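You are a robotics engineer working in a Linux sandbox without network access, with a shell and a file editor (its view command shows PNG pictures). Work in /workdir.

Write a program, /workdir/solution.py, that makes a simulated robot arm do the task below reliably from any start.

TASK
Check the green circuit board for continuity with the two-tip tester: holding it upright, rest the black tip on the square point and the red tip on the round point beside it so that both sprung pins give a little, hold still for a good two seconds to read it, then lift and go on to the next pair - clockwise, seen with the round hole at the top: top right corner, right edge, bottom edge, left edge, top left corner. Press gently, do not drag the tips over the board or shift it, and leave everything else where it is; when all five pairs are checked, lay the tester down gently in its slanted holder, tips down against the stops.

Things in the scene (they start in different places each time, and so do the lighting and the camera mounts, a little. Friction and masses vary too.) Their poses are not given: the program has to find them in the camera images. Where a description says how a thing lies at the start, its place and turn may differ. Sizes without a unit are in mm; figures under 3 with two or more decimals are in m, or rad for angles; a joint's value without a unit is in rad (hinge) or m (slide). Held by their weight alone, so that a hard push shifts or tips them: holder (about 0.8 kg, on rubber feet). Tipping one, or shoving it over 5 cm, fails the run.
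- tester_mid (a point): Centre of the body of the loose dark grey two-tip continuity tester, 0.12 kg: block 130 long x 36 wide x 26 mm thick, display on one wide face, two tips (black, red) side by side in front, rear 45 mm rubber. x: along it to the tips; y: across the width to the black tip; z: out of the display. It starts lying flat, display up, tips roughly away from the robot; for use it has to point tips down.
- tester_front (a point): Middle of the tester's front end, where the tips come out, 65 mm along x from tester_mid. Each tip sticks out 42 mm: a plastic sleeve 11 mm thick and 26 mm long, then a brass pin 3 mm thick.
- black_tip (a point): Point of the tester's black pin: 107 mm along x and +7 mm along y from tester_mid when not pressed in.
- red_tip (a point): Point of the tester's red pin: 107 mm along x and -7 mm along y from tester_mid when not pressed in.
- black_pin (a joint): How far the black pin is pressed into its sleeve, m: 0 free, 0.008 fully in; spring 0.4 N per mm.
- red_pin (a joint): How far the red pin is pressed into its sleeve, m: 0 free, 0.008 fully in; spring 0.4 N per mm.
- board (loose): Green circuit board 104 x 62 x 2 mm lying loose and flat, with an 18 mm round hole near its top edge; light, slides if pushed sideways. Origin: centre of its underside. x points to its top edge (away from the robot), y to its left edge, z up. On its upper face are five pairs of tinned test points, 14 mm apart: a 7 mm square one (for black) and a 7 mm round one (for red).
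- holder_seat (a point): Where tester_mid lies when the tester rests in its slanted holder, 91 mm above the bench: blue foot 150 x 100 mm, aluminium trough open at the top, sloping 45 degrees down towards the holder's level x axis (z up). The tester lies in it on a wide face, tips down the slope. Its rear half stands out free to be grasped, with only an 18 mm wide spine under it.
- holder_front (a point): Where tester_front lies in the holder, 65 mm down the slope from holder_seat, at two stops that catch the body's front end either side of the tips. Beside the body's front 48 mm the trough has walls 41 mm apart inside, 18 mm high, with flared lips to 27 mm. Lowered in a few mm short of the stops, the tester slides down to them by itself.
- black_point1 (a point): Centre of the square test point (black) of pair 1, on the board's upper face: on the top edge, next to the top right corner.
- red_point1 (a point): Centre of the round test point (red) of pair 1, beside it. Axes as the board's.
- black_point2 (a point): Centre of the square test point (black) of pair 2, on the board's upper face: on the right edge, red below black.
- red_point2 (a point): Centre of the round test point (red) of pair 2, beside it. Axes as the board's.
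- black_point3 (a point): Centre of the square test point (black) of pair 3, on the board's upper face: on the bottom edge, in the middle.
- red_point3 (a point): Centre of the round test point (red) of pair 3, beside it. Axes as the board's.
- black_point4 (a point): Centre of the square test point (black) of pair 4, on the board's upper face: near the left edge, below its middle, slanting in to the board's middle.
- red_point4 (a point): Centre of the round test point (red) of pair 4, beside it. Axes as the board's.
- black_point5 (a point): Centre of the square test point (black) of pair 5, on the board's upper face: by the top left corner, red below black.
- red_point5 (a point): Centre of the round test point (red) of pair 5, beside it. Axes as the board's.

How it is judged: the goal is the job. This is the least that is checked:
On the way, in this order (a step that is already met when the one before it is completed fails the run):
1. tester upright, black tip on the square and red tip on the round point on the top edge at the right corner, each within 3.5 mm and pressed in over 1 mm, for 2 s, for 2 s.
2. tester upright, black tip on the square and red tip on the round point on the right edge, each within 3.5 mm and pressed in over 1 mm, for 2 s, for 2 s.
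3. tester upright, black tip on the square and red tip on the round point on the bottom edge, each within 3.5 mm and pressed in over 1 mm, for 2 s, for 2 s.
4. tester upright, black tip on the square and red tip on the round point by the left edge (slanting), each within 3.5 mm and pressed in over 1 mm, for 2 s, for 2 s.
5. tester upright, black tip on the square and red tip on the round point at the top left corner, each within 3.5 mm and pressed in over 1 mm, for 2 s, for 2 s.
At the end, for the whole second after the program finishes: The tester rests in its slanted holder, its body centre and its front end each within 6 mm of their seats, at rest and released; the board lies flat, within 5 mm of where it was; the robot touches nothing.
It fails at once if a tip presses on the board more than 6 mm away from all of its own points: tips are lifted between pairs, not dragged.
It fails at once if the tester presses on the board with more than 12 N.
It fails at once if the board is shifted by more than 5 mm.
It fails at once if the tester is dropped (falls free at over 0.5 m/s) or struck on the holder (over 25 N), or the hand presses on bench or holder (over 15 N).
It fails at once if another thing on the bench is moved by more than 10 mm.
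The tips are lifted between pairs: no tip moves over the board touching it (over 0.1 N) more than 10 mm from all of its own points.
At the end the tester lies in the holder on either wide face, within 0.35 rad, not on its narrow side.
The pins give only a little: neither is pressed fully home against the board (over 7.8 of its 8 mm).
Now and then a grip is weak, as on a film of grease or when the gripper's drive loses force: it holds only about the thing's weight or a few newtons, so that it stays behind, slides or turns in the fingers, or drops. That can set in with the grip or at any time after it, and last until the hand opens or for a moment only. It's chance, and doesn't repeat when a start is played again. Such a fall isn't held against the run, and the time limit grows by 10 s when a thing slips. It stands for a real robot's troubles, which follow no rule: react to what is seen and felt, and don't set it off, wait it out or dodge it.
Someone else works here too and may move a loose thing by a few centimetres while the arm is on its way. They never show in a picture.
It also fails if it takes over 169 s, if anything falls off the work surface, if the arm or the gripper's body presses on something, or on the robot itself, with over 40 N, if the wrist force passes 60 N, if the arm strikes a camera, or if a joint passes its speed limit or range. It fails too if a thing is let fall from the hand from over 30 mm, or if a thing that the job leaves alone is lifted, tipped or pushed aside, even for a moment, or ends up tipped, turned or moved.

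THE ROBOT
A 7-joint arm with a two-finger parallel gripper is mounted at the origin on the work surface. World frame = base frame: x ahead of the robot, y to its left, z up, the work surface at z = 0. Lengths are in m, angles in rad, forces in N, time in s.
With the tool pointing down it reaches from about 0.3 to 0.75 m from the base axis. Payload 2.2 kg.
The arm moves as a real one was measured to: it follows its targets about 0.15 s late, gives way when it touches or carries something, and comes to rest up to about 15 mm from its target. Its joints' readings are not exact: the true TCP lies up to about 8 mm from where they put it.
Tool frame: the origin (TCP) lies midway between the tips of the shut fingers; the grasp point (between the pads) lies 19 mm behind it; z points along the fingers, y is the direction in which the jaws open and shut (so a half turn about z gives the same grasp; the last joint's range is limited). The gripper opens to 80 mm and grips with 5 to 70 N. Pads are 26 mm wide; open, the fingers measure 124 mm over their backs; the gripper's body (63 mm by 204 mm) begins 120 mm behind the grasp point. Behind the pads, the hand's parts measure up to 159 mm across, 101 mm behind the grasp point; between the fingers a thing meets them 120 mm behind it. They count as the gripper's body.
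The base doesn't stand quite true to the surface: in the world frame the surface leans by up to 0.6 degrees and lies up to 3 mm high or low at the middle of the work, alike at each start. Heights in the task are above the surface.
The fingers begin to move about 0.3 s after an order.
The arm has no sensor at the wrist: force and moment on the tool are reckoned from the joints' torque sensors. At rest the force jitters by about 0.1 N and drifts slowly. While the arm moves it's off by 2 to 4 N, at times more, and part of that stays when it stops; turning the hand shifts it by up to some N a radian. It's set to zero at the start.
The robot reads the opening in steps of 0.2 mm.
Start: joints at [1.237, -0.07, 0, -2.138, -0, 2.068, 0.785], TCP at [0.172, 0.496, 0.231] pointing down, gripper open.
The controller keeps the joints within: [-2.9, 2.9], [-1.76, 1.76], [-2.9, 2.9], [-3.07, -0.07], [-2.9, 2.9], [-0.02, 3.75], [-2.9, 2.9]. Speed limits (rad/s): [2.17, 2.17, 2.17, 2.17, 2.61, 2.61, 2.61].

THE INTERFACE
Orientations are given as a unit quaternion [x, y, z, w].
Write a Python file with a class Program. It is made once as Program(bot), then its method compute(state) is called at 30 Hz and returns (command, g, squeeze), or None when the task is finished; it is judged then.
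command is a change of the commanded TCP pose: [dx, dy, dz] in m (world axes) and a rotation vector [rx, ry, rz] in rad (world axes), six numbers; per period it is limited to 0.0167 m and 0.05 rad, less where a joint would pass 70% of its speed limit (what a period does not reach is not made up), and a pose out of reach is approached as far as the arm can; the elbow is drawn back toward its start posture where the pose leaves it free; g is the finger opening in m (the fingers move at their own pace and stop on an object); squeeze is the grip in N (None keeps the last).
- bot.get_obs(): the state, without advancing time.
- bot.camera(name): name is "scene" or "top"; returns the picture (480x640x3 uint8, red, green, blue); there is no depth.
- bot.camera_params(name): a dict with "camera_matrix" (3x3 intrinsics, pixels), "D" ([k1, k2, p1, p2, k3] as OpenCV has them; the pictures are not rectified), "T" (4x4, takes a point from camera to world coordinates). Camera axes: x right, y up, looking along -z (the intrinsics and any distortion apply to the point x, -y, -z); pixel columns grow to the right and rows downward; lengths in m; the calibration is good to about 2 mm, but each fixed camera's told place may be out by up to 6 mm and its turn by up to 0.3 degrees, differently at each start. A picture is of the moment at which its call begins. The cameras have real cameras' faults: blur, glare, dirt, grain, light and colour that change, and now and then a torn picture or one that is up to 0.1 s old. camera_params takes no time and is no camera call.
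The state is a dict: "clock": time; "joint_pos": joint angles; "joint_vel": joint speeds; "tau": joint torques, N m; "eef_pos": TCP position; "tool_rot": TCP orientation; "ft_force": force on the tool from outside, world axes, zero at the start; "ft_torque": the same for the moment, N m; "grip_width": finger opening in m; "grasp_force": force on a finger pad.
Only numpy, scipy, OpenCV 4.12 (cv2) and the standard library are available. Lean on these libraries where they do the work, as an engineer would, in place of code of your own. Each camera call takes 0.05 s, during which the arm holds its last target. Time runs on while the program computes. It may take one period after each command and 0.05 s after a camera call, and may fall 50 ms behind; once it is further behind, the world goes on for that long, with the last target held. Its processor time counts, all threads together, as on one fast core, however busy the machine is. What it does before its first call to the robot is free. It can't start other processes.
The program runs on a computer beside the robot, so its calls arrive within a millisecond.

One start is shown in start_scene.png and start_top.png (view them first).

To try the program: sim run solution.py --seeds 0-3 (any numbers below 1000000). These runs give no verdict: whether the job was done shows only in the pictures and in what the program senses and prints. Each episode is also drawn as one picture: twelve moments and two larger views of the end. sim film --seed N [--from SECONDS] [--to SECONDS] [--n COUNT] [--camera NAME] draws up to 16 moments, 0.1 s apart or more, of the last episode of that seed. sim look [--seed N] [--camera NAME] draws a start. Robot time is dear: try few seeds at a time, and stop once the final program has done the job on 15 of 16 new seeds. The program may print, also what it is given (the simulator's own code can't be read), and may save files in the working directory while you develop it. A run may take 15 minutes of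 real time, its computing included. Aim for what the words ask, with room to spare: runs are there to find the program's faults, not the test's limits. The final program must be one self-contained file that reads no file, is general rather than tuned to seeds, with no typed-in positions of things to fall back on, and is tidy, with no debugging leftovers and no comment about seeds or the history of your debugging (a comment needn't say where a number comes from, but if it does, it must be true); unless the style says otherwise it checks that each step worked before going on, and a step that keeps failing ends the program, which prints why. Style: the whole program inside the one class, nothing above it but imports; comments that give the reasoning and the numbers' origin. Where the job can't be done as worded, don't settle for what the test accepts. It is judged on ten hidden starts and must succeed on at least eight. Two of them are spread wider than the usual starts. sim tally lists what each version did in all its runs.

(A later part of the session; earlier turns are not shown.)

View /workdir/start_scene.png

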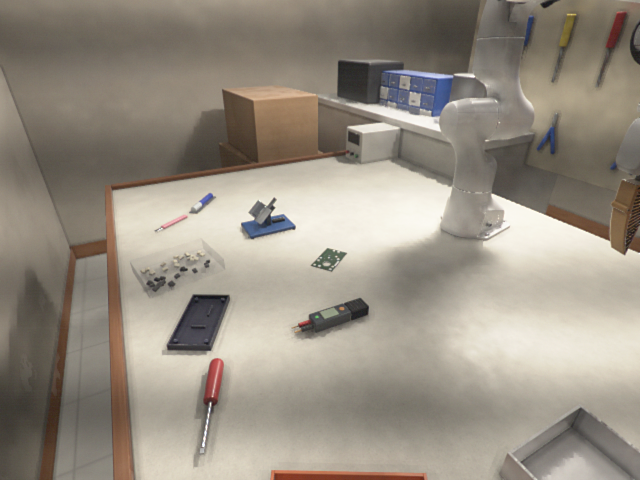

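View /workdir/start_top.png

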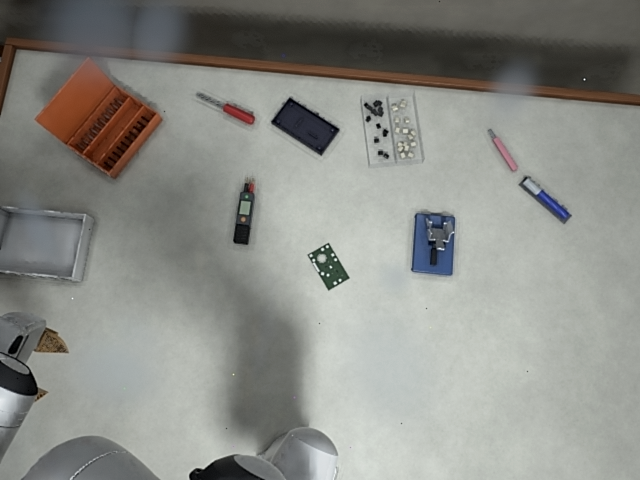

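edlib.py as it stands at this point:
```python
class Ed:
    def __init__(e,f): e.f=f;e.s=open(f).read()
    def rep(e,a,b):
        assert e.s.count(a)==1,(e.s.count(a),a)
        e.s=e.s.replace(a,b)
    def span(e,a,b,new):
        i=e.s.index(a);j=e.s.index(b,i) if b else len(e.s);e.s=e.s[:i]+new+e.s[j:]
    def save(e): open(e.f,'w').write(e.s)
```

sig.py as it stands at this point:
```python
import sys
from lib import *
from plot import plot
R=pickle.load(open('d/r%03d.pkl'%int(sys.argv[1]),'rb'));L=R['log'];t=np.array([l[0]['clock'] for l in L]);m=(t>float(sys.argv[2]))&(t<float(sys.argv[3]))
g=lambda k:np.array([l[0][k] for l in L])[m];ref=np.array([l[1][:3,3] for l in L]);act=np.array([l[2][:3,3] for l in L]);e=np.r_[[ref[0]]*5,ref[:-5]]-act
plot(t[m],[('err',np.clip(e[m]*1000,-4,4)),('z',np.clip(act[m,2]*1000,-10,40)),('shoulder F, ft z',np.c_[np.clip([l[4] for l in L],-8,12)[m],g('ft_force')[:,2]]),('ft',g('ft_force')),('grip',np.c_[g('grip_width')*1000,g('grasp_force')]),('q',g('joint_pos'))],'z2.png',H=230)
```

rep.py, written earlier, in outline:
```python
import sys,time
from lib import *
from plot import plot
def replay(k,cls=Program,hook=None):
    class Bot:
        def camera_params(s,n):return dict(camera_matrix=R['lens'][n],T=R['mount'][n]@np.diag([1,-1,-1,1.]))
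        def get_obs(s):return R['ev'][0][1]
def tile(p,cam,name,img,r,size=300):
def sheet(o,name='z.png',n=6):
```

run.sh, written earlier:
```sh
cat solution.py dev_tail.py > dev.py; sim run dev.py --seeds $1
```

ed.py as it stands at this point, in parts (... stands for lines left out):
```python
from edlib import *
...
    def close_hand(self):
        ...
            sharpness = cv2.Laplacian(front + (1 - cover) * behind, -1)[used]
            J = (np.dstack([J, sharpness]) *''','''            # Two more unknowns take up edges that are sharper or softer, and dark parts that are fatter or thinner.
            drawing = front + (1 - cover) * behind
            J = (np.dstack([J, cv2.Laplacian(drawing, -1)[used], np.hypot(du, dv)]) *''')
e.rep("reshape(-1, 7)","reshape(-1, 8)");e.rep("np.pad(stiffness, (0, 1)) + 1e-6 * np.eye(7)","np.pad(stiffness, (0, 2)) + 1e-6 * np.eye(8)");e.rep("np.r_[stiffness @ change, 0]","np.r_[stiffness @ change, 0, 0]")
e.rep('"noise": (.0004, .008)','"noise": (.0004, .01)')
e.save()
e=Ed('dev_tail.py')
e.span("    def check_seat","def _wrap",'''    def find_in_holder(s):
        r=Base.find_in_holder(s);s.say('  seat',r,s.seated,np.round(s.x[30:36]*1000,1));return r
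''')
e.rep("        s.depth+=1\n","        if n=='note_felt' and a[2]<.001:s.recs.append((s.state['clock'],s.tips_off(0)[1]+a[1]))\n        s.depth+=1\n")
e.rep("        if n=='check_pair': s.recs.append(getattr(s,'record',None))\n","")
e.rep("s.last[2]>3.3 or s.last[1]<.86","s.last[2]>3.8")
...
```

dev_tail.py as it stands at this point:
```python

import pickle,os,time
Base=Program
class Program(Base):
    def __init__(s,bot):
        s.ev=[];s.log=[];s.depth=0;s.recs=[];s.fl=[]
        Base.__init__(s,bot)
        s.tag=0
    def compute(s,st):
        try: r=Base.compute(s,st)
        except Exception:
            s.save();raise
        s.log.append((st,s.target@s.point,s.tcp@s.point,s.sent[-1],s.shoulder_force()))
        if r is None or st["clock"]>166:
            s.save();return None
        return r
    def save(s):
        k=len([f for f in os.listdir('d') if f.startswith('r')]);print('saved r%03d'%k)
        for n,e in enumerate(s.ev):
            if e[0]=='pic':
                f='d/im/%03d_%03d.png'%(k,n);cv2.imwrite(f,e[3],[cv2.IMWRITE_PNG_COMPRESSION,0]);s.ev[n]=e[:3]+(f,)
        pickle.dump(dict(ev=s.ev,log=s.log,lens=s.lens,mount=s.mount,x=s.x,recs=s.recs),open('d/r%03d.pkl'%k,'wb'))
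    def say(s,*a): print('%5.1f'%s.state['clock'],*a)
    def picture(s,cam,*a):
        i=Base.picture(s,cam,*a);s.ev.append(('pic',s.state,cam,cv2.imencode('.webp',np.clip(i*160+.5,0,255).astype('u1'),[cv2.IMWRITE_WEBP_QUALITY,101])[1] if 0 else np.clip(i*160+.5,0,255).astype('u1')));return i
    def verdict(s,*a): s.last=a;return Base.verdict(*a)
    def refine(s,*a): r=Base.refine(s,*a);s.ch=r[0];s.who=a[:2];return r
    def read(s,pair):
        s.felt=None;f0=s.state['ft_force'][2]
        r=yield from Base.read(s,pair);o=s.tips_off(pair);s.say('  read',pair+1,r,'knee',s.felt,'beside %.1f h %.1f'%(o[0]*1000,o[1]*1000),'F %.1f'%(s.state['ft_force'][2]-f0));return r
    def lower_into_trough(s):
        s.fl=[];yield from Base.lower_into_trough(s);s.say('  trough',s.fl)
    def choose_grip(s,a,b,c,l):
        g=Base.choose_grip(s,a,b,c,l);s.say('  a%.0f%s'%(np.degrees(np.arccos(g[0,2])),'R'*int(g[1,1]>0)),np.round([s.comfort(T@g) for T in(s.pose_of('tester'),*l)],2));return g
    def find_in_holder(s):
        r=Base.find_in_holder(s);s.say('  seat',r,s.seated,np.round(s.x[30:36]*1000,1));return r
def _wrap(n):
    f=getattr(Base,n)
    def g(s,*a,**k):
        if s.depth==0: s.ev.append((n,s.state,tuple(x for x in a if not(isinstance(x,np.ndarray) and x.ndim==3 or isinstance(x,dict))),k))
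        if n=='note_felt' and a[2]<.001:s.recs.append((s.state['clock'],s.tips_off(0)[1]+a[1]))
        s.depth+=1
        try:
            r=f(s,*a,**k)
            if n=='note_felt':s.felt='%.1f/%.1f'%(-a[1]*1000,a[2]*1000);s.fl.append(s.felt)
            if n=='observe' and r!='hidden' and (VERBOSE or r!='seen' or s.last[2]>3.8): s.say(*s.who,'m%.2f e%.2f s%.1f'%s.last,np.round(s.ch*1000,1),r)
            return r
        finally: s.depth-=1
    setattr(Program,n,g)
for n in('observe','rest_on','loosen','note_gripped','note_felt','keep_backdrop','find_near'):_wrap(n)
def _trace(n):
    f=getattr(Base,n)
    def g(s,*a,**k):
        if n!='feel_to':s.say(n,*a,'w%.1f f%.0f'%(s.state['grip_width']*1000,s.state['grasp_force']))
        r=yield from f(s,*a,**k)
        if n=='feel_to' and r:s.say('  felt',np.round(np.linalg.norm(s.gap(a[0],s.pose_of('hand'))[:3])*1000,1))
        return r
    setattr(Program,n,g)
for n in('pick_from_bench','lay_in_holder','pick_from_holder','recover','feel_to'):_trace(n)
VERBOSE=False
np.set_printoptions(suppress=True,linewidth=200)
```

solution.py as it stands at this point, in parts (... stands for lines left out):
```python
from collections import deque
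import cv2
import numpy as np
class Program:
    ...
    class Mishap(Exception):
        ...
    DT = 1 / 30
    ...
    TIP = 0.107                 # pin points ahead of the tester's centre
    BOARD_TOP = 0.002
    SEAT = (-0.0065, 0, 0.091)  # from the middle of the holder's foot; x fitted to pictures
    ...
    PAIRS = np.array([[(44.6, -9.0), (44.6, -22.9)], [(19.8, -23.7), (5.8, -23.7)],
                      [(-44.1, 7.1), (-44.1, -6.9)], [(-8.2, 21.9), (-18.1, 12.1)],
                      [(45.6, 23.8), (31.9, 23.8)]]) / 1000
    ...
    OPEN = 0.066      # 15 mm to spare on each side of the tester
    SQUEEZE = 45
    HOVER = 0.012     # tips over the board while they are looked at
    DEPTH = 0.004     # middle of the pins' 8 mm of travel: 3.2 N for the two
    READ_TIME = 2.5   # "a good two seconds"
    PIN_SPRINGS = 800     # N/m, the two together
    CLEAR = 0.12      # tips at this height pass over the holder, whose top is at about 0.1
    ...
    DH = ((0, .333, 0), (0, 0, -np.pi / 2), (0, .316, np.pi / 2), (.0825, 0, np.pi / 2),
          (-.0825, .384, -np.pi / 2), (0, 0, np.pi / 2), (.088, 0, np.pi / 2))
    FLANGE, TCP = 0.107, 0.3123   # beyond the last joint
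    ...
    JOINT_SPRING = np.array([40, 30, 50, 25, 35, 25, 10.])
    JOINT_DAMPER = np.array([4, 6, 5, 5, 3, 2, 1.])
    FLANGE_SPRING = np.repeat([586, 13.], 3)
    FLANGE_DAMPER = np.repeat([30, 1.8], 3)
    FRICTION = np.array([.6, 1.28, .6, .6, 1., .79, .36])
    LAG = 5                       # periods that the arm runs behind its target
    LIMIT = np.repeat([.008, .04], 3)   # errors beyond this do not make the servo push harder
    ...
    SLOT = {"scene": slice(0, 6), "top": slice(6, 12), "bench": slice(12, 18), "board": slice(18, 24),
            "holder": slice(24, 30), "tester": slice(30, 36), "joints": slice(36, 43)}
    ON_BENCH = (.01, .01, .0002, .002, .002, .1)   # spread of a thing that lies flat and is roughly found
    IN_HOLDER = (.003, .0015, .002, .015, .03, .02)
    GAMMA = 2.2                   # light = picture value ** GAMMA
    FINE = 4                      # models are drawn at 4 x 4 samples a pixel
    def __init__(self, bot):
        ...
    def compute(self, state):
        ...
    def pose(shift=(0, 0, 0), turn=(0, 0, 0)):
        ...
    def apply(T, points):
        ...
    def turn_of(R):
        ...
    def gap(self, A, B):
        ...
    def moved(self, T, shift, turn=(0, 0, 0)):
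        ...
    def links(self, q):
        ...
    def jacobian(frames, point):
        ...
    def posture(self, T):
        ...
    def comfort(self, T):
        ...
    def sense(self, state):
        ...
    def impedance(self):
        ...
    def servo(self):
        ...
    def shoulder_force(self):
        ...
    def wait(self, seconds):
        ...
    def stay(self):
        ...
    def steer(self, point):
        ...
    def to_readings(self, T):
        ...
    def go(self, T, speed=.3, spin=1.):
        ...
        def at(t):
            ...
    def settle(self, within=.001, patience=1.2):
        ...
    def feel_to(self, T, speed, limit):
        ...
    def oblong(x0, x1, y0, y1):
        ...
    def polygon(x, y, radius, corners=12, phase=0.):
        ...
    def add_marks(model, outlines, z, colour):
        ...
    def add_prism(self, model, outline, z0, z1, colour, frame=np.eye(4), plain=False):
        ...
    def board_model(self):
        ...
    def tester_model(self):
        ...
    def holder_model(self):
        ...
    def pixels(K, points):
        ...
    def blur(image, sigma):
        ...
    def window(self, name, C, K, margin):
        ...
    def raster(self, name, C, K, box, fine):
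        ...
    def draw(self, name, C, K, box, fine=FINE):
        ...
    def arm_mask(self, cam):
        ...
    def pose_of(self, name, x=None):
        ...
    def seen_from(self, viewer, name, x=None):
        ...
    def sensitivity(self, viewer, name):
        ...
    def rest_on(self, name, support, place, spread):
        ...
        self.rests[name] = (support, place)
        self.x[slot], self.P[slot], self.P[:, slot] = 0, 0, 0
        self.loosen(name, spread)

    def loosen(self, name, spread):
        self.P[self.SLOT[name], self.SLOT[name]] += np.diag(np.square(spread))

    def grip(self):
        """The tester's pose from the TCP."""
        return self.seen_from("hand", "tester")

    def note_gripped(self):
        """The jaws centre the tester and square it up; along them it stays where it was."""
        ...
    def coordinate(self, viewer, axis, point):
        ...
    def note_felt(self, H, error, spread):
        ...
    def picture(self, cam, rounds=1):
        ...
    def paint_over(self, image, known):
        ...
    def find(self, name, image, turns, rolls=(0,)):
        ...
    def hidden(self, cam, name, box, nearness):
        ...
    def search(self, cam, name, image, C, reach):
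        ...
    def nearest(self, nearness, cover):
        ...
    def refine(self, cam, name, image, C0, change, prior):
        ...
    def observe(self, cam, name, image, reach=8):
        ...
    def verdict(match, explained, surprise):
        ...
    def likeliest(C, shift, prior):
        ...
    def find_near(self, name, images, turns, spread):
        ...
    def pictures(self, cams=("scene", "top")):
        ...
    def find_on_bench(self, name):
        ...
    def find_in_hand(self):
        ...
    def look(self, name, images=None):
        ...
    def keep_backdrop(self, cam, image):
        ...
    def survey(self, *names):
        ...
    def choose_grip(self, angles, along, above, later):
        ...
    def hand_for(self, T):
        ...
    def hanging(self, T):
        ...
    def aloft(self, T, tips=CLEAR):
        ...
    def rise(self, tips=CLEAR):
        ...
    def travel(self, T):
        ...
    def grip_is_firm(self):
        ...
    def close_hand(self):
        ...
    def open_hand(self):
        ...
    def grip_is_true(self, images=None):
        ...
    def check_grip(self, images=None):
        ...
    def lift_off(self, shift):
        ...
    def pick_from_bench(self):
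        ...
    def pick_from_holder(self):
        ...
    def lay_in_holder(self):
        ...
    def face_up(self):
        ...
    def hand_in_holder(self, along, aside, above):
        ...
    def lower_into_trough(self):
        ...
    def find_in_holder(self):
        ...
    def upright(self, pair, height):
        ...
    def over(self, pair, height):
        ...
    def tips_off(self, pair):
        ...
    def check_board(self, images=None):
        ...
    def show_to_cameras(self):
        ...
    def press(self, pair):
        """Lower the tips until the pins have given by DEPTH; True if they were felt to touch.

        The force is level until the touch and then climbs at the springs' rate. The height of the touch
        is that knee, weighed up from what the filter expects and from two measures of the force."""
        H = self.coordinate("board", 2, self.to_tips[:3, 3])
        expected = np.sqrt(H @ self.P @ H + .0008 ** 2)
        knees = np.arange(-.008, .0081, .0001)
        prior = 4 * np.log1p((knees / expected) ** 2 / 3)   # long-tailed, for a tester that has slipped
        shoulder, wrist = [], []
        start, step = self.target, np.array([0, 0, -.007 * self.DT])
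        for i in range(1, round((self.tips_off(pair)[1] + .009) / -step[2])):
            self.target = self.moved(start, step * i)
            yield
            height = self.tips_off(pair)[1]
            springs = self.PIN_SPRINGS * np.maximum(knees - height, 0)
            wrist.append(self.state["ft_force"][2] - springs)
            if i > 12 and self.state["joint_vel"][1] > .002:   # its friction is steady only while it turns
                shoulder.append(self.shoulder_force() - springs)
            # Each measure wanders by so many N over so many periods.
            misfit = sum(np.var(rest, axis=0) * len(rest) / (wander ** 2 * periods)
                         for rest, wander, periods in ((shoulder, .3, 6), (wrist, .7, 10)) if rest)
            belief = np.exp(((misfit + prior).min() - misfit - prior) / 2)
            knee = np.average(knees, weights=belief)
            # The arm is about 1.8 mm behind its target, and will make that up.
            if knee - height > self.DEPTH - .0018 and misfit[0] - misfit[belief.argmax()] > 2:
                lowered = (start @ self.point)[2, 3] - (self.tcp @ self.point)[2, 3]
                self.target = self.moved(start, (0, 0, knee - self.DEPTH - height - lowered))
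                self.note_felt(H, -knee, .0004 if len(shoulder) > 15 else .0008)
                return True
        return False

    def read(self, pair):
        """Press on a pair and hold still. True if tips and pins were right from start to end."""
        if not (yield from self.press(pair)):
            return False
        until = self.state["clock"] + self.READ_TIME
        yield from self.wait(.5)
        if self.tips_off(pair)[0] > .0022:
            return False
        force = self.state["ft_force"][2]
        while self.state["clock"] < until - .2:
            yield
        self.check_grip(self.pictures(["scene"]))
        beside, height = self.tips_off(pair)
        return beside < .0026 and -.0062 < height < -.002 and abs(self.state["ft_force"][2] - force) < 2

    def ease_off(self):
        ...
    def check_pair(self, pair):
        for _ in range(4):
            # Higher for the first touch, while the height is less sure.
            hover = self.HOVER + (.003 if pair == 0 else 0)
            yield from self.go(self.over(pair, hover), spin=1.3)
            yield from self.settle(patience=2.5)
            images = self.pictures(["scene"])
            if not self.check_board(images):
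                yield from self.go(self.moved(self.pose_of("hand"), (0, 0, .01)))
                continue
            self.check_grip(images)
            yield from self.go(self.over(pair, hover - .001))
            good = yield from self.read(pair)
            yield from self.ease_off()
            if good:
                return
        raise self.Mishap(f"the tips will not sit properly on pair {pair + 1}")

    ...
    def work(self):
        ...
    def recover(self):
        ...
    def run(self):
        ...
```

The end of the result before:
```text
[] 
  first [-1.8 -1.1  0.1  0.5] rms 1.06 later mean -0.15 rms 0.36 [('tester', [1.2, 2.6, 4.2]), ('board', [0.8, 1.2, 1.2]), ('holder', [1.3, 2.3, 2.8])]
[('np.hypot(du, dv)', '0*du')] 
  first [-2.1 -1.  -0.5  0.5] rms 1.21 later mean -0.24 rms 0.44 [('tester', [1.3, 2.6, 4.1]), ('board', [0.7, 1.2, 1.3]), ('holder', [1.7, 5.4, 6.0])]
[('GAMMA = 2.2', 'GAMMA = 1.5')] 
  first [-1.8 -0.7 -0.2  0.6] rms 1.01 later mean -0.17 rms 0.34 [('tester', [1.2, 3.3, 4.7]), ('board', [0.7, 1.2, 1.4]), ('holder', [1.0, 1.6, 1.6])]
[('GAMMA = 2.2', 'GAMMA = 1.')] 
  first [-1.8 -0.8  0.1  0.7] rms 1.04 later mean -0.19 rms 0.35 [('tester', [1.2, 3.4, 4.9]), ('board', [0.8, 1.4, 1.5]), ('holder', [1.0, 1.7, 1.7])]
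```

```bash
cd /workdir; cat > ed.py <<'E'
from edlib import *
e=Ed('solution.py')
e.rep('''        expected = np.sqrt(H @ self.P @ H + .0008 ** 2)''','''        expected = np.sqrt(H @ self.P @ H + .0004 ** 2)''')
e.rep('''            self.check_grip(images)
            yield from self.go(self.over(pair, hover - .001))''','''            self.check_grip(images)
            self.doubt_distance(.002 if pair == 0 else .001)
            yield from self.go(self.over(pair, hover - .001))''')
e.rep('''    def grip(self):''','''    def doubt_distance(self, spread):
        """The scene camera cannot see an error along its line of sight; leave that to the sense of touch."""
        sight = (self.seen_from("tester", "scene")[:3, 3] - self.to_tips[:3, 3])
        sight = np.r_[sight * spread / np.linalg.norm(sight), 0, 0, 0]
        self.P[self.SLOT["tester"], self.SLOT["tester"]] += np.outer(sight, sight)

    def grip(self):''')
e.rep("self.tips_off(pair)[0] > .0022","self.tips_off(pair)[0] > .002")
e.save()
e=Ed('dev_tail.py');e.rep("'note_felt','keep","'note_felt','doubt_distance','keep");e.save()
E
python3 ed.py; sh run.sh 9-16 | grep -v "pick_from\|lay_in\|drawn\|printed"
```

```text
seed 9: ran (100.17 s, 5.44 s of it while the program computed)
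  peaks (forces smoothed over 0.04 s; joint_speed as a share of its limit): {'wrist_N': 9.84, 'joint_speed': 0.6}; upsets: ['tester was moved 22 mm at 5.3 s']
      0.6   a75 [0.44 0.53]
     18.2 scene tester m0.73 e0.98 s6.5 [-19.9   6.2  11.6  -7.5  -6.2  16.9] moved
     25.3   trough ['6.9/2.0', '3.8/2.0']
     27.8   seat True True [ -3.1  -0.1   0.   -5.7 -21.6   4.3]
     27.8   a15 [0.31 0.29 0.4 ]
     34.9 top tester m0.81 e0.60 s0.5 [-26.5  -7.1  20.4   0.5   9.4  -5.3] unclear
     49.4   read 1 True knee -0.7/0.4 beside 0.4 h -3.9 F 5.6
     59.1   read 2 True knee -0.8/0.4 beside 0.8 h -4.2 F 3.1
     68.6   read 3 True knee -0.2/0.4 beside 0.3 h -4.1 F 3.1
     77.0   read 4 True knee -0.2/0.4 beside 0.4 h -4.0 F 3.5
     85.5   read 5 True knee -0.3/0.4 beside 1.3 h -4.0 F 2.0
     96.0   trough ['-1.5/2.0', '-0.0/2.0']
     98.5   seat True True [ -2.8   0.4  -0.6  -0.6 -12.    4.5]
    All five pairs are checked and the tester is in its holder.
    saved r011
seed 10: ran (96.11 s, 4.64 s of it while the program computed)
  peaks (forces smoothed over 0.04 s; joint_speed as a share of its limit): {'wrist_N': 4.53, 'joint_speed': 0.5}
      0.6   a75 [0.23 0.16]
     22.6   trough ['1.4/2.0', '-1.0/2.0']
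     25.3   seat True True [0.2 0.  0.1 3.9 2.7 2.5]
     25.3   a30 [0.36 0.34 0.53]
     46.3   read 1 True knee 0.3/0.4 beside 0.2 h -3.8 F 2.8
     55.8   read 2 True knee -0.2/0.4 beside 0.5 h -3.9 F 4.7
     65.0   read 3 True knee -0.1/0.4 beside 0.6 h -4.0 F 3.5
     73.2   read 4 True knee -0.2/0.4 beside 0.8 h -3.5 F 3.7
     81.4   read 5 True knee 0.2/0.4 beside 0.5 h -3.8 F 2.0
     91.7   trough ['1.0/2.0', '-0.0/2.0']
     94.1   seat True True [0.2 0.  0.2 0.4 1.4 2.3]
    All five pairs are checked and the tester is in its holder.
    saved r008
seed 11: ran (103.41 s, 4.71 s of it while the program computed)
  peaks (forces smoothed over 0.04 s; joint_speed as a share of its limit): {'wrist_N': 3.21, 'joint_speed': 0.64}
      0.6   a75 [0.08 0.12]
     27.3   trough ['5.0/2.0', '-0.0/2.0']
     30.0   seat True True [ -0.9  -1.3   1.9   2.3 -27.1  27.5]
     30.0   a20 [0.14 0.19 0.5 ]
     51.4   read 1 True knee 1.0/0.4 beside 0.6 h -3.8 F 5.3
     60.5   read 2 True knee 0.4/0.4 beside 0.3 h -3.5 F 3.9
     69.5   read 3 True knee 0.4/0.8 beside 0.4 h -3.8 F 4.5
     78.5   read 4 True knee 0.1/0.4 beside 0.6 h -3.7 F 3.4
     87.6   read 5 True knee 0.3/0.4 beside 0.4 h -3.5 F 2.3
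     99.0   trough ['1.1/2.0', '-0.0/2.0']
    101.6 top tester m0.79 e0.66 s0.8 [-72.5 -14.5  43.4   0.8   8.4  -3.3] unclear
    101.6   seat True True [  0.4  -0.3   0.5  21.7 -21.   24.5]
    All five pairs are checked and the tester is in its holder.
    saved r010
seed 12: ran (100.81 s, 5.03 s of it while the program computed)
  peaks (forces smoothed over 0.04 s; joint_speed as a share of its limit): {'wrist_N': 5.66, 'joint_speed': 0.48}
      0.6   a75 [0.33 0.41]
      6.5 top tester m0.80 e0.66 s0.4 [ -7.9 -10.1  35.1   0.1  -0.3   2.7] unclear
     23.0   trough ['-4.2/2.0', '-2.4/2.0']
     25.5   seat True True [-1.9  0.2 -0.9  3.8 -8.3  0.8]
     25.5   a30 [0.33 0.41 0.57]
     43.0   read 1 False knee 1.6/0.4 beside 2.3 h -3.4 F 1.9
     50.6   read 1 True knee 0.3/0.4 beside 0.3 h -3.9 F 5.4
     59.6   read 2 True knee 0.2/0.4 beside 0.3 h -3.8 F 5.0
     68.8   read 3 True knee -0.1/0.4 beside 0.1 h -4.0 F 1.9
     77.7   read 4 True knee 0.2/0.4 beside 0.4 h -3.9 F 3.9
     86.0   read 5 True knee -0.1/0.4 beside 0.8 h -4.0 F 3.3
     96.3   trough ['-0.9/2.0', '-0.0/2.0']
     98.7 top tester m0.68 e0.47 s0.4 [-27.3   5.7  18.6  -0.8  -3.9  14. ] unclear
     98.7   seat True True [-1.6  0.  -0.2  3.5 -8.9  0.7]
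    All five pairs are checked and the tester is in its holder.
    saved r009
seed 13: ran (96.57 s, 5.47 s of it while the program computed)
  peaks (forces smoothed over 0.04 s; joint_speed as a share of its limit): {'wrist_N': 4.75, 'joint_speed': 0.63}; upsets: ['tester was moved 32 mm at 3.5 s']
      0.6   a65 [0.28 0.39]
      6.4 scene tester m0.58 e0.85 s6.5 [31.8 33.  63.4 15.2 -2.2 25. ] moved
      6.4 top tester m0.35 e0.37 s4.2 [-15.2 -36.4  71.5  -7.2  -4.7 -29.9] unclear
     19.0 scene tester m0.75 e0.99 s5.4 [-1.8 10.1 -3.1  9.9 83.  18.8] moved
     24.0   trough ['-1.5/2.0', '-0.0/2.0']
     26.5   seat True True [-0.6  0.  -0.2  8.4  0.1  6.8]
     26.5   a25 [0.24 0.18 0.56]
     45.1   read 1 True knee 0.5/0.4 beside 0.7 h -3.9 F 3.2
     54.8   read 2 True knee 0.2/0.4 beside 1.6 h -3.8 F 2.4
     64.3   read 3 True knee -0.5/0.4 beside 0.5 h -4.1 F 3.7
     72.5   read 4 True knee 1.0/0.4 beside 0.8 h -3.2 F 5.7
     81.1   read 5 True knee 0.4/0.4 beside 0.8 h -3.2 F 3.5
     92.2   trough ['1.0/2.0', '-0.0/2.0']
     94.7   seat True True [ 0.1  0.3  0.6  8.5 -5.7  9.4]
    All five pairs are checked and the tester is in its holder.
    saved r013
seed 14: ran (97.8 s, 5.9 s of it while the program computed)
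  peaks (forces smoothed over 0.04 s; joint_speed as a share of its limit): {'wrist_N': 3.47, 'joint_speed': 0.47}
      0.6   a70 [0.18 0.21]
     10.3 top tester m0.79 e0.62 s0.6 [-4.5  0.9 17.3  1.4  1.2  4.3] unclear
     24.1   trough ['3.9/2.0', '-0.0/2.0']
     26.5   seat True True [  0.5  -1.    1.3   4.4 -17.5   4.8]
     26.5   a15 [0.42 0.43 0.58]
     33.3 scene tester m0.54 e0.16 s0.9 [-1.5  4.7  7.5 15.4 21.9 -7.8] unclear
     48.0   read 1 True knee 0.3/0.4 beside 0.2 h -4.0 F 4.1
     57.2   read 2 True knee -0.0/0.4 beside 0.6 h -4.0 F 3.6
     66.2   read 3 True knee -0.4/0.4 beside 0.5 h -4.1 F 3.0
     74.8   read 4 True knee -0.4/0.4 beside 0.5 h -4.2 F 2.3
     83.3   read 5 True knee 0.3/0.4 beside 0.3 h -3.9 F 5.3
     93.5   trough ['1.2/2.0', '-0.0/2.0']
     95.7   seat True True [  2.2  -0.5   0.8  13.5 -28.5  13.3]
    All five pairs are checked and the tester is in its holder.
    saved r012
seed 15: ran (161.37 s, 7.6 s of it while the program computed)
  peaks (forces smoothed over 0.04 s; joint_speed as a share of its limit): {'wrist_N': 3.51, 'joint_speed': 0.7}
      0.6   a75 [0.14 0.09]
     26.6   trough ['2.3/2.0', '-0.0/2.0']
     29.4   seat True True [  0.4  -1.    0.7  14.2 -31.6   9.6]
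     29.4   a15 [-0.17  0.15  0.41]
     43.1 scene tester m0.91 e1.00 s8.0 [ 4.  -1.  -7.2  7.5 81.5 12. ] moved
    At 43 s: the tester has moved in the fingers.
     43.1 recover w33.6 f45
     55.6   trough ['1.4/2.0', '-0.0/2.0']
     57.9   seat True True [ 0.1 -0.5  1.3  6.  -9.3 13.6]
     57.9   a15 [-0.12  0.15  0.41]
     70.4 scene tester m0.95 e1.00 s6.2 [ 3.3  0.6 -2.6  2.7 43.7 14.2] moved
    At 70 s: the tester has moved in the fingers.
     70.4 recover w33.8 f45
     82.5   trough ['1.1/2.0', '-0.0/2.0']
     85.8   seat True True [  0.5  -0.    1.2   3.6 -10.6   6.1]
     85.8   a15 [-0.12  0.15  0.41]
    106.7   read 1 True knee 0.7/0.8 beside 1.1 h -3.8 F 1.7
    115.9   read 2 True knee 0.1/0.4 beside 0.9 h -3.7 F 4.5
    125.0   read 3 True knee -0.6/0.4 beside 0.6 h -4.3 F 2.4
    133.6   read 4 True knee 0.1/0.4 beside 0.7 h -4.0 F 3.3
    142.5   read 5 True knee 0.5/0.4 beside 0.5 h -3.9 F 4.5
    157.0   trough ['0.9/2.0', '-0.0/2.0']
    159.5   seat True True [ 0.8 -0.5  1.4  4.2 -7.   0.9]
    All five pairs are checked and the tester is in its holder.
    saved r015
seed 16: ran (116.77 s, 5.26 s of it while the program computed)
  peaks (forces smoothed over 0.04 s; joint_speed as a share of its limit): {'wrist_N': 6.85, 'joint_speed': 0.7}; upsets: ['tester was moved 20 mm at 3.0 s']
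      0.6   a70 [0.08 0.1 ]
      8.4 top tester m0.86 e0.28 s0.5 [-5.4 -8.  29.7  0.3 -0.  -4.5] unclear
     13.0 scene tester m0.88 e0.98 s7.6 [ 15.5  -8.   -2.3  20.3  14.  -13.9] moved
     13.0 top tester m0.90 e0.71 s3.8 [ 9.1 -6.4 -2.6 -2.2  3.3 -6.3] seen
    At 16 s: the tester has moved in the fingers.
     15.6 recover w65.9 f0
     18.0   a65 [0.08 0.2 ]
     37.6   trough ['1.9/2.0', '-0.0/2.0']
     40.1   seat True True [-0.1 -0.1  0.6  4.3  6.2  4.4]
     40.1   a10 [0.29 0.25 0.4 ]
     46.7 top tester m0.62 e0.67 s0.5 [-6.9  2.1  3.9  1.5  1.9  5.7] unclear
     58.5   read 1 False knee 1.0/0.4 beside 2.0 h -3.4 F 3.4
     66.6   read 1 True knee -0.4/0.4 beside 0.8 h -4.1 F 2.9
     75.8   read 2 True knee 0.0/0.4 beside 0.9 h -3.9 F 3.2
     84.9   read 3 True knee -0.1/0.4 beside 0.1 h -4.1 F 3.8
     93.3   read 4 True knee 0.1/0.4 beside 0.4 h -3.9 F 1.5
    101.7   read 5 True knee 0.4/0.4 beside 1.1 h -3.9 F 2.8
    112.5   trough ['0.7/2.0', '-0.0/2.0']
    115.0   seat True True [ 0.  -0.1  0.4  5.8 -8.4  8.9]
    All five pairs are checked and the tester is in its holder.
    saved r014
8 run
```

```bash
cd /workdir; export OMP_NUM_THREADS=1 OPENBLAS_NUM_THREADS=1; python3 sig.py 15 26 72; cat > r2.py <<'E'
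from rep import *
o=[]
for k,t0,t1 in eval(sys.argv[1]):
    def hook(p,e,im,r):
        if e[0] in('observe','find_near') and r is not None and t0<=e[1]['clock']<=t1:
            cam,name=e[2][:2] if e[0]=='observe' else ('scene',e[2][0])
            if name=='tester' or not r:o.append(tile(p,cam,name,im[cam],r));g=np.linalg.inv(p.grip());print(k,round(p.state['clock'],1),cam,r,np.round(g[:3,3]*1000,1),round(np.degrees(np.arccos(g[0,2])),1),p.q.round(1),np.round(p.x[36:]*1000))
    replay(k,hook=hook)
sheet(o[:36])
E
python3 r2.py "[(15,33,46),(15,62,73),(11,11,21),(13,12,21),(14,8,17)]"
```

View /workdir/z2.png

View /workdir/z.png

```text
15 36.9 scene True [-4.5 -0.   0.8] 13.6 [ 0.4  0.1 -0.  -2.5 -0.1  3.2  0.9] [-2.  4. -0. -4.  2. -0.  1.]
15 36.9 top True [-4.4  0.1  0.4] 13.6 [ 0.4  0.1 -0.  -2.5 -0.1  3.2  0.9] [-2.  5. -0. -5.  2. -0.  1.]
15 43.1 scene False [-4.4  0.1  0.4] 13.6 [ 0.1  0.  -0.1 -2.4  0.   2.8  0.8] [-2.  5. -0. -5.  2. -0.  1.]
15 45.0 scene True [-6.3  0.   4.7] 8.7 [ 0.1 -0.1 -0.1 -2.4 -0.   2.6  0.8] [-2.  5. -1. -5.  2.  0.  1.]
15 64.2 scene True [-4.9  0.  -0.4] 13.3 [ 0.3  0.1  0.1 -2.5 -0.1  3.2  0.9] [-3.  5. -1. -3.  2. -1.  2.]
15 64.2 top True [-5.1  0.7  2.9] 12.7 [ 0.3  0.1  0.1 -2.5 -0.1  3.2  0.9] [-3.  4. -2. -3.  3. -0.  2.]
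15 70.4 scene False [-5.1  0.7  2.9] 12.7 [ 0.1 -0.  -0.1 -2.4 -0.   2.8  0.8] [-3.  4. -2. -3.  3. -0.  2.]
15 72.2 scene True [-6.3  0.7  3.9] 10.3 [ 0.1 -0.1 -0.1 -2.4 -0.   2.6  0.8] [-3.  4. -2. -3.  3.  0.  2.]
11 12.6 scene True [-5.  -0.1 -4.4] 73.6 [-0.5  0.2  0.1 -2.3  0.5  2.6 -0.9] [ 1.  1.  1. -2. -0. -1. -0.]
11 18.2 scene False [-5.  -0.1 -4.3] 73.6 [ 0.1  0.3  0.2 -1.9  0.2  1.8  1.3] [ 1.  1.  1. -2. -0. -1. -0.]
11 18.6 scene True [ 14.8  -0.1 -11.3] 73.2 [ 0.1  0.3  0.2 -1.9  0.2  1.8  1.3] [ 1.  1.  1. -2.  1. -1. -0.]
11 20.6 scene True [ 14.6  -0.1 -11.6] 73.3 [ 0.2  0.4  0.2 -1.9  0.2  1.8  1.3] [ 1.  1.  2. -2.  1. -1. -1.]
13 12.9 scene True [-7.4  0.1 -4.1] 64.3 [ 0.9  0.2 -0.3 -2.4 -1.   2.9  2.4] [-1.  0. -1. -1. -0. -0. -0.]
13 12.9 top True [-7.4  0.1 -3.9] 64.7 [ 0.9  0.2 -0.3 -2.4 -1.   2.9  2.4] [-1.  1. -1. -1. -0. -0. -0.]
13 19.0 scene False [-7.4  0.1 -3.9] 64.6 [-0.2  0.5 -0.2 -1.6  0.   1.8  0.5] [-1.  1. -1. -1. -0. -0. -0.]
13 19.4 scene True [-8.   0.1  3.3] 59.2 [-0.2  0.5 -0.2 -1.6  0.   1.8  0.5] [-1.  1. -0. -2.  0. -1. -1.]
14 8.4 scene True [-5.1  2.  34.8] 69.7 [ 0.7  0.1 -0.1 -2.6 -0.9  3.   2. ] [0. 0. 0. 0. 0. 0. 0.]
14 8.4 top False [-5.1  2.  34.8] 69.7 [ 0.7  0.1 -0.1 -2.6 -0.9  3.   2. ] [0. 0. 0. 0. 0. 0. 0.]
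14 13.0 scene False [-7.5  0.  -3.4] 70.0 [ 0.7  0.1 -0.2 -2.6 -0.9  3.   2. ] [0. 0. 0. 0. 0. 0. 0.]
14 13.0 top True [-13.3   0.1  -5.7] 70.1 [ 0.7  0.1 -0.2 -2.6 -0.9  3.   2. ] [-3.  1. -2. -1. -0. -0.  0.]
```

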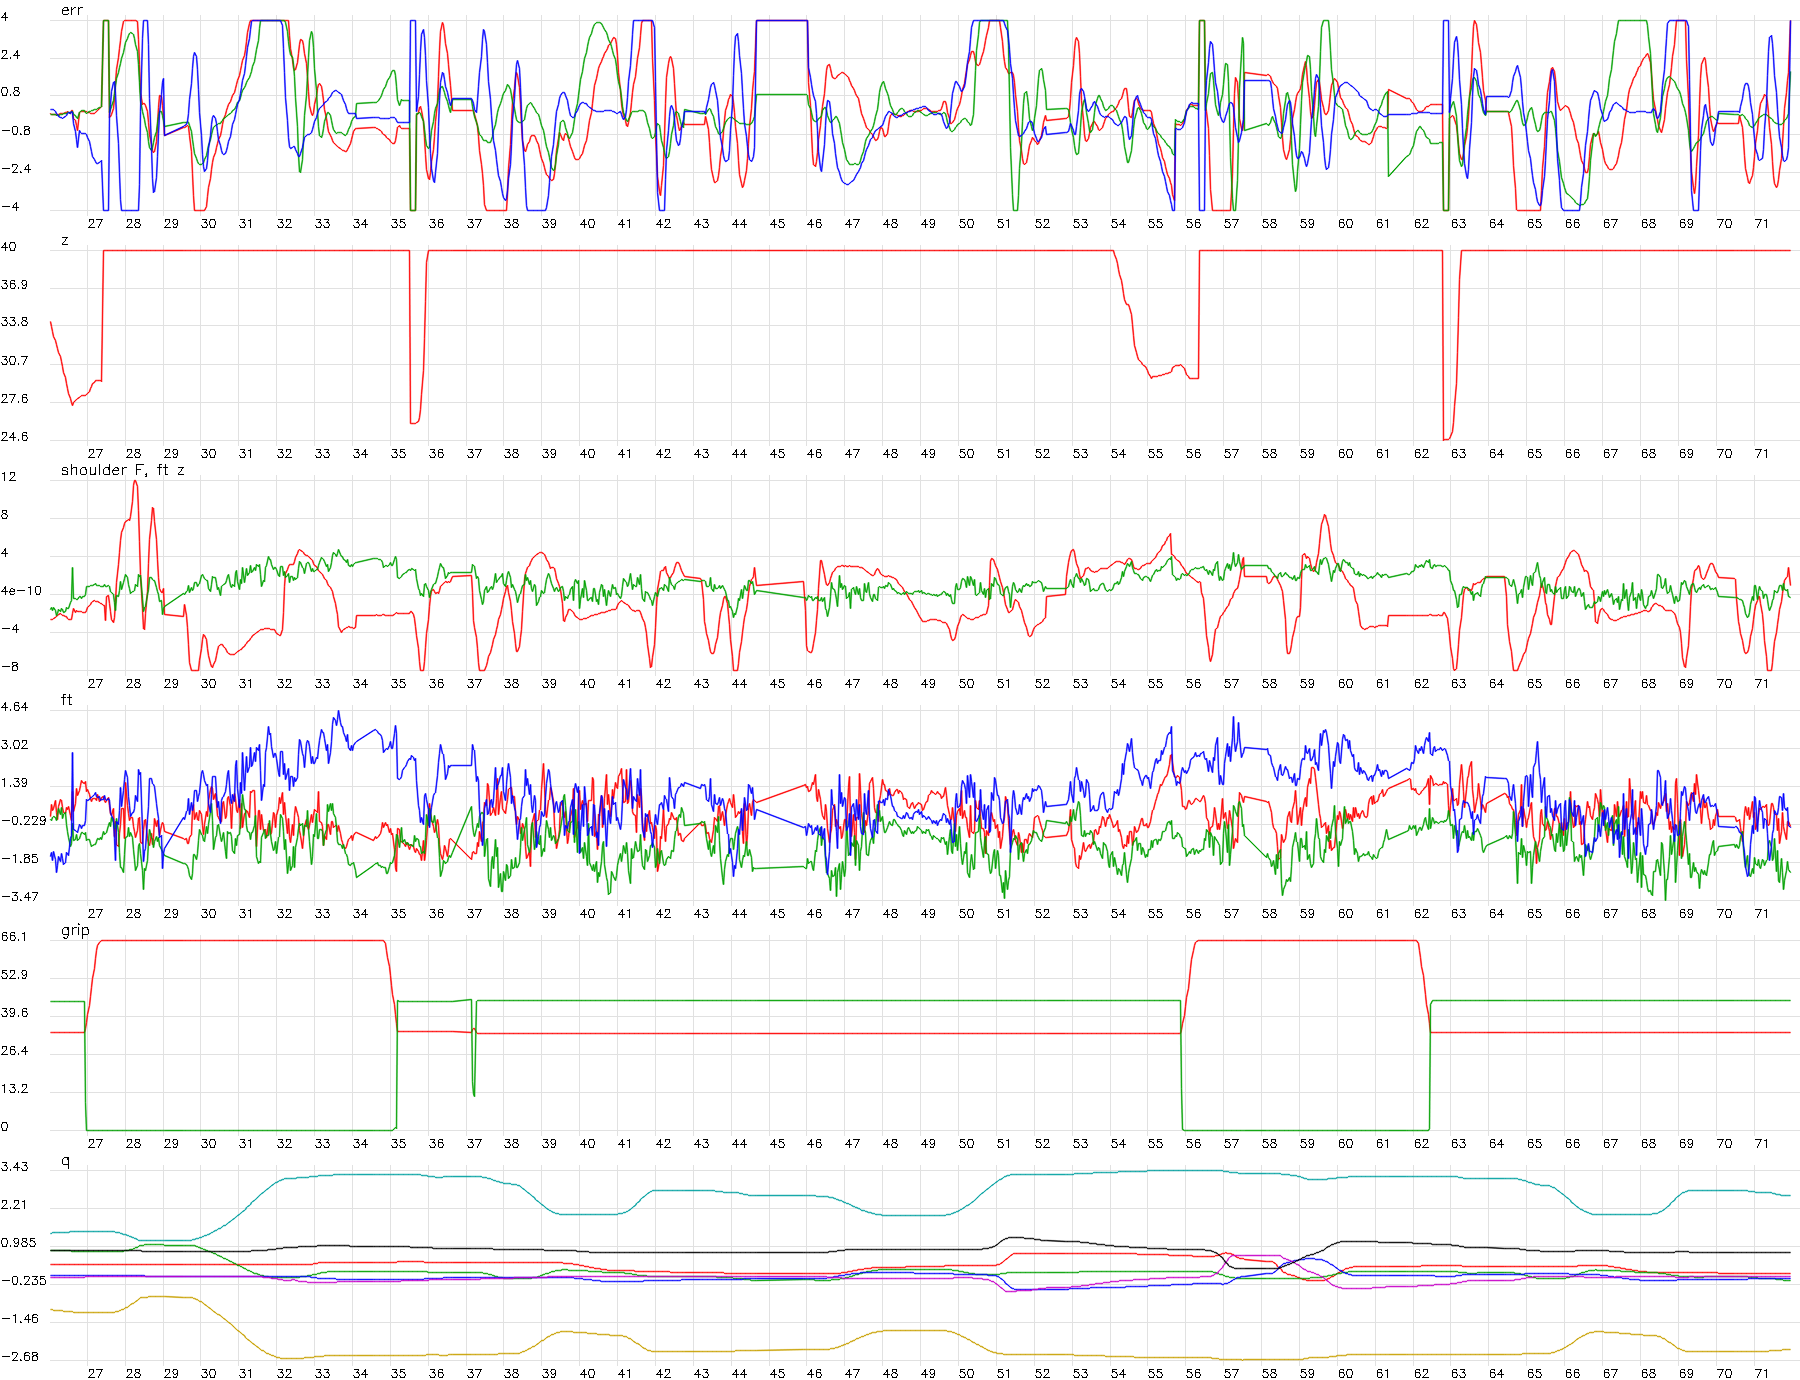

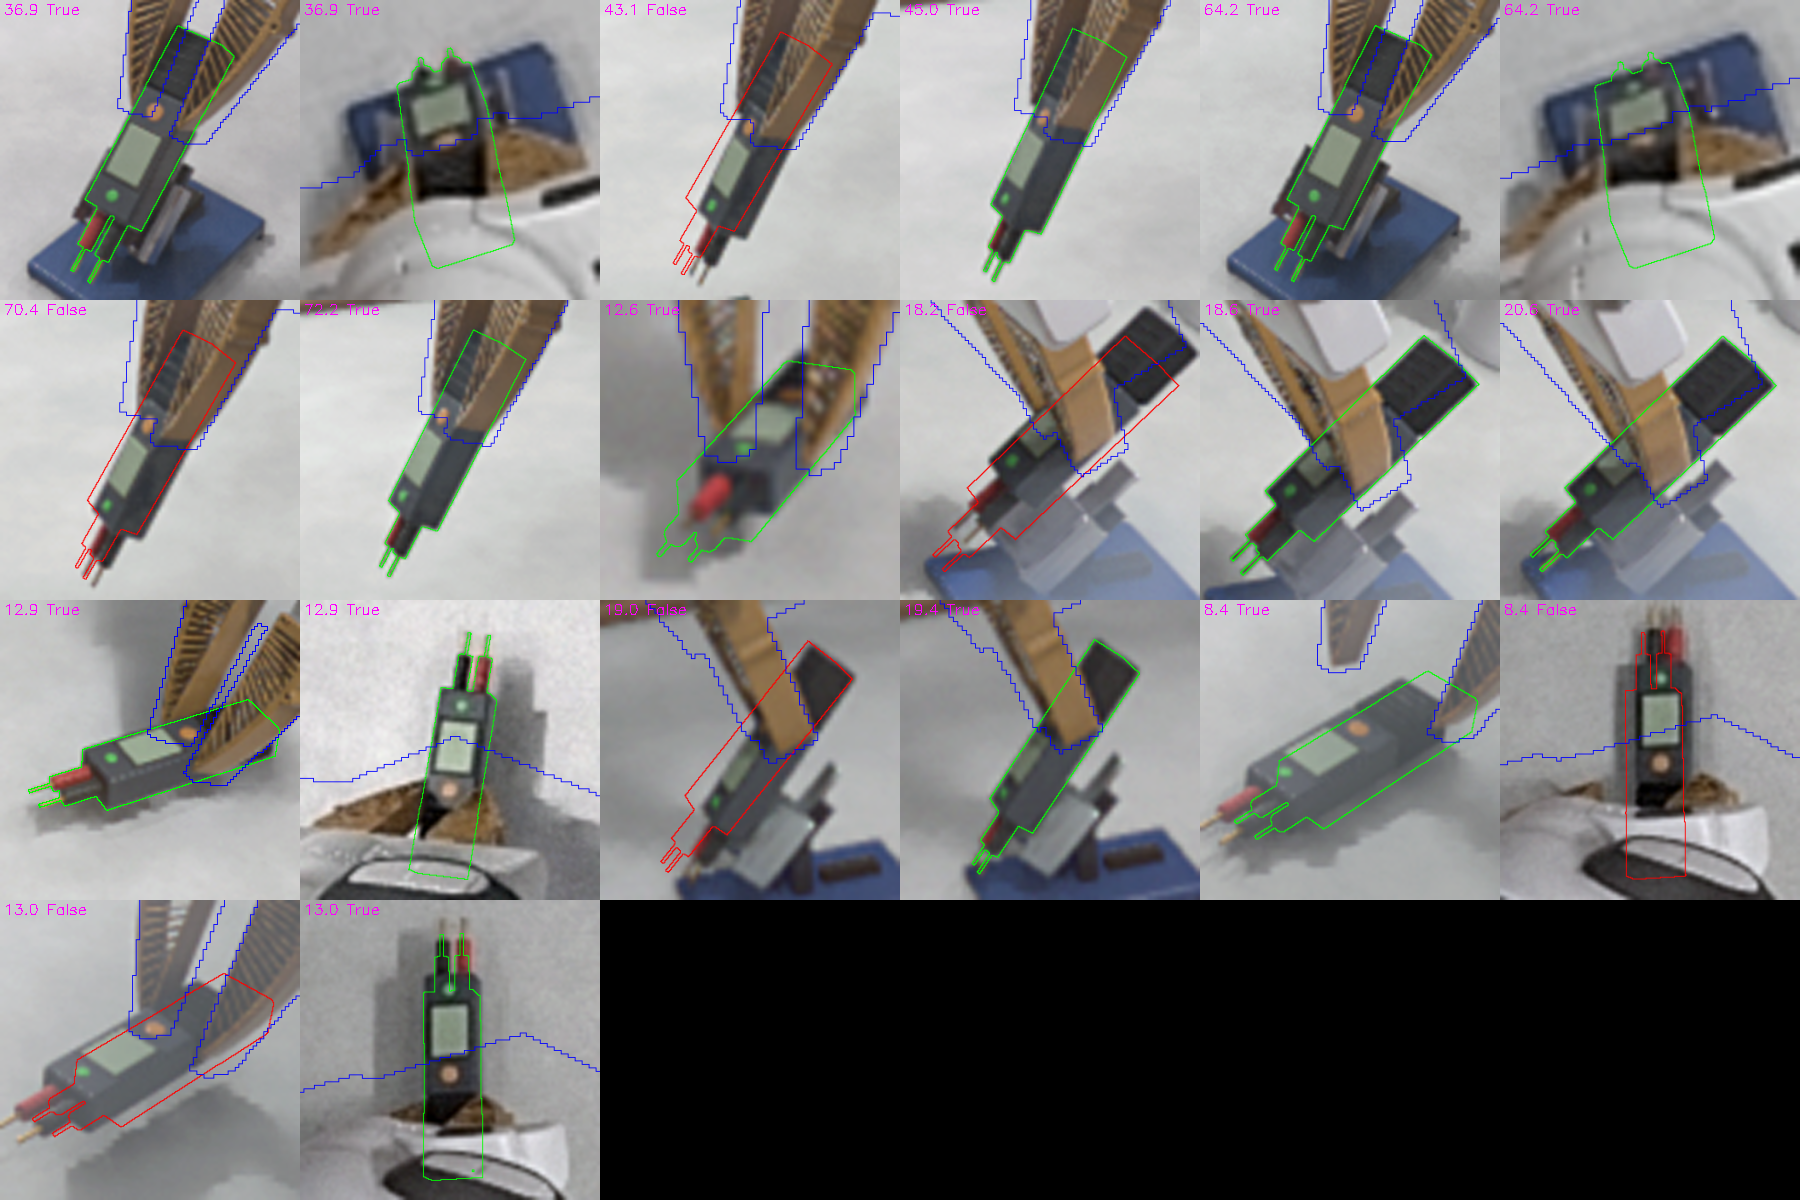

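```bash
cd /workdir; export OMP_NUM_THREADS=1 OPENBLAS_NUM_THREADS=1; cat > v.py <<'E'
from rep import *
R=pickle.load(open('d/r015.pkl','rb'))
class Bot:
    def camera_params(s,n):return dict(camera_matrix=R['lens'][n],T=R['mount'][n]@np.diag([1,-1,-1,1.]))
    def get_obs(s):return dict(R['ev'][0][1],grip_width=.034)
p=Program(Bot());P=p.pose
for yaw,tilt in((0,20),(45,20),(45,28),(60,20),(60,28),(75,20),(75,28),(90,20),(90,28)):
  o=[]
  for a in(10,25):
    for bx,by in((.5,-.08),(.5,.1),(.6,0),(.6,.1)):
        g=P((-.005,0,0),(0,np.radians(a-90),0))@p.flip;p.rest_on('tester','hand',np.linalg.inv(g),[0]*6)
        T=P((0,0,0),(0,0,np.radians(yaw)))@P(turn=(0,-np.radians(tilt),0))@p.flip;T[:3,3]=np.array([bx,by,.07])-(T@p.grip()@p.to_tips)[:3,3]
        q=p.posture(T);p.q=q;r=[]
        for cam in('top','scene'):
            C=p.seen_from(cam,'tester');b=p.window('tester',C,p.lens[cam],3);sh,_,n=p.draw('tester',C,p.lens[cam],b);c=sh.sum(2);r.append((c*~p.hidden(cam,'tester',b,n)).sum()/c.sum())
        o.append('%.2f/%.2f c%.2f'%(*r,p.comfort(T)))
  print(yaw,tilt,' | '.join(o))
R=pickle.load(open('d/r013.pkl','rb'));print([(round(l[0]['clock'],1),round(l[0]['grasp_force'])) for l in R['log'] if 12<l[0]['clock']<20 and abs(l[0]['grasp_force']-45)>1.5])
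E
python3 v.py; cat > st2.py <<'E'
from rep import *
from multiprocessing import Pool
def f(k):
    S=[]
    class T(Program):
        def verdict(s,*a):s.last=a;return Program.verdict(*a)
    def hook(p,e,im,r):
        if e[0]=='observe' and r is not None: S.append((k,round(p.state['clock'],1),e[2][0],e[2][1],p.rests[e[2][1]][0],r,*np.round(p.last,2).tolist()))
    replay(k,T,hook);return S
S=sum(Pool(4).map(f,eval(sys.argv[1])),[])
for key in sorted({s[2:5] for s in S}):
    a=sorted([s for s in S if s[2:5]==key],key=lambda s:s[7]);print(key,len(a),'expl pct',np.percentile([s[7] for s in a],[10,25,50]).round(2),'low:',[(s[0],s[1],*s[6:]) for s in a[:7] if s[7]<.9])
E
python3 st2.py "range(4,16)"
```

```text
0 20 0.14/0.51 c0.38 | 0.17/0.51 c0.38 | 0.00/0.50 c0.35 | 0.00/0.50 c0.37 | 0.32/0.51 c0.33 | 0.33/0.52 c0.34 | 0.00/0.51 c0.29 | 0.08/0.52 c0.31
45 20 0.06/0.74 c0.66 | 0.14/0.77 c0.53 | 0.00/0.69 c0.64 | 0.00/0.74 c0.55 | 0.22/0.71 c0.65 | 0.32/0.79 c0.50 | 0.03/0.71 c0.60 | 0.07/0.74 c0.51
45 28 0.41/0.70 c0.54 | 0.43/0.77 c0.46 | 0.24/0.71 c0.53 | 0.31/0.75 c0.46 | 0.46/0.72 c0.53 | 0.49/0.81 c0.43 | 0.33/0.72 c0.51 | 0.37/0.75 c0.44
60 20 0.01/0.86 c0.67 | 0.00/0.86 c0.66 | 0.00/0.83 c0.64 | 0.00/0.85 c0.66 | 0.13/0.85 c0.66 | 0.05/0.88 c0.63 | 0.01/0.81 c0.65 | 0.00/0.87 c0.65
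60 28 0.37/0.83 c0.59 | 0.25/0.85 c0.53 | 0.21/0.82 c0.57 | 0.02/0.86 c0.54 | 0.42/0.84 c0.58 | 0.33/0.86 c0.51 | 0.31/0.83 c0.56 | 0.16/0.87 c0.53
75 20 0.02/0.78 c0.66 | 0.00/0.75 c0.66 | 0.00/0.82 c0.57 | 0.00/0.81 c0.60 | 0.13/0.76 c0.66 | 0.00/0.75 c0.66 | 0.04/0.83 c0.58 | 0.00/0.81 c0.61
75 28 0.42/0.78 c0.63 | 0.18/0.77 c0.57 | 0.33/0.82 c0.57 | 0.10/0.82 c0.58 | 0.45/0.78 c0.63 | 0.29/0.75 c0.56 | 0.41/0.83 c0.57 | 0.22/0.83 c0.58
90 20 0.00/0.65 c0.60 | 0.00/0.63 c0.68 | 0.00/0.72 c0.50 | 0.00/0.70 c0.54 | 0.08/0.65 c0.60 | 0.00/0.64 c0.68 | 0.01/0.72 c0.50 | 0.00/0.69 c0.54
90 28 0.36/0.66 c0.57 | 0.12/0.63 c0.61 | 0.31/0.71 c0.48 | 0.09/0.71 c0.53 | 0.40/0.67 c0.56 | 0.23/0.67 c0.61 | 0.40/0.70 c0.47 | 0.22/0.71 c0.53
[(14.3, 25), (14.3, 11), (14.4, 37)]
('scene', 'board', 'bench') 87 expl pct [0.96 0.98 0.99] low: []
('scene', 'holder', 'bench') 12 expl pct [0.89 0.94 0.96] low: [(6, 0.6, 0.38, 0.81, 0.62), (11, 0.6, 0.52, 0.89, 0.8)]
('scene', 'tester', 'bench') 28 expl pct [0.91 0.93 0.96] low: [(14, 8.4, 0.79, 0.76, 1.54), (13, 6.4, 0.58, 0.85, 6.53)]
('scene', 'tester', 'hand') 192 expl pct [0.97 0.99 0.99] low: [(12, 33.3, 0.54, 0.16, 0.86), (6, 18.7, 0.56, 0.39, 2.56), (11, 12.6, 0.82, 0.83, 1.33), (7, 36.8, 0.63, 0.87, 1.59), (4, 89.2, 0.85, 0.89, 0.91), (11, 34.9, 0.74, 0.89, 0.89)]
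('scene', 'tester', 'holder') 28 expl pct [0.88 0.93 0.98] low: [(7, 18.7, 0.16, -10.27, 0.82), (7, 18.2, 0.09, -4.75, 1.42), (11, 27.8, 0.77, 0.83, 1.95)]
('top', 'board', 'bench') 26 expl pct [0.97 0.98 0.98] low: []
('top', 'holder', 'bench') 36 expl pct [0.93 0.95 0.96] low: []
('top', 'tester', 'bench') 20 expl pct [0.6  0.74 0.82] low: [(14, 8.4, 0.86, 0.28, 0.45), (13, 6.4, 0.35, 0.36, 4.49), (12, 10.3, 0.79, 0.63, 0.58), (9, 6.5, 0.8, 0.66, 0.37), (13, 8.3, 0.73, 0.73, 0.68), (14, 22.2, 0.83, 0.74, 0.33), (15, 0.6, 0.74, 0.75, 1.32)]
('top', 'tester', 'hand') 29 expl pct [0.68 0.82 0.95] low: [(11, 34.9, 0.81, 0.6, 0.52), (14, 46.7, 0.64, 0.67, 0.63), (5, 35.2, 0.69, 0.68, 1.55), (6, 33.4, 0.66, 0.68, 1.99), (14, 13.0, 0.9, 0.71, 3.82), (10, 37.3, 0.83, 0.73, 1.06), (13, 32.3, 0.9, 0.79, 1.42)]
('top', 'tester', 'holder') 14 expl pct [-10.42   0.66   0.86] low: [(7, 18.2, 0.44, -27.17, 0.95), (7, 18.7, 0.57, -15.08, 0.7), (9, 98.7, 0.68, 0.47, 0.41), (5, 94.7, 0.71, 0.64, 1.01), (10, 101.6, 0.79, 0.71, 0.82), (13, 94.7, 0.82, 0.75, 0.72), (14, 115.0, 0.67, 0.86, 0.93)]
```

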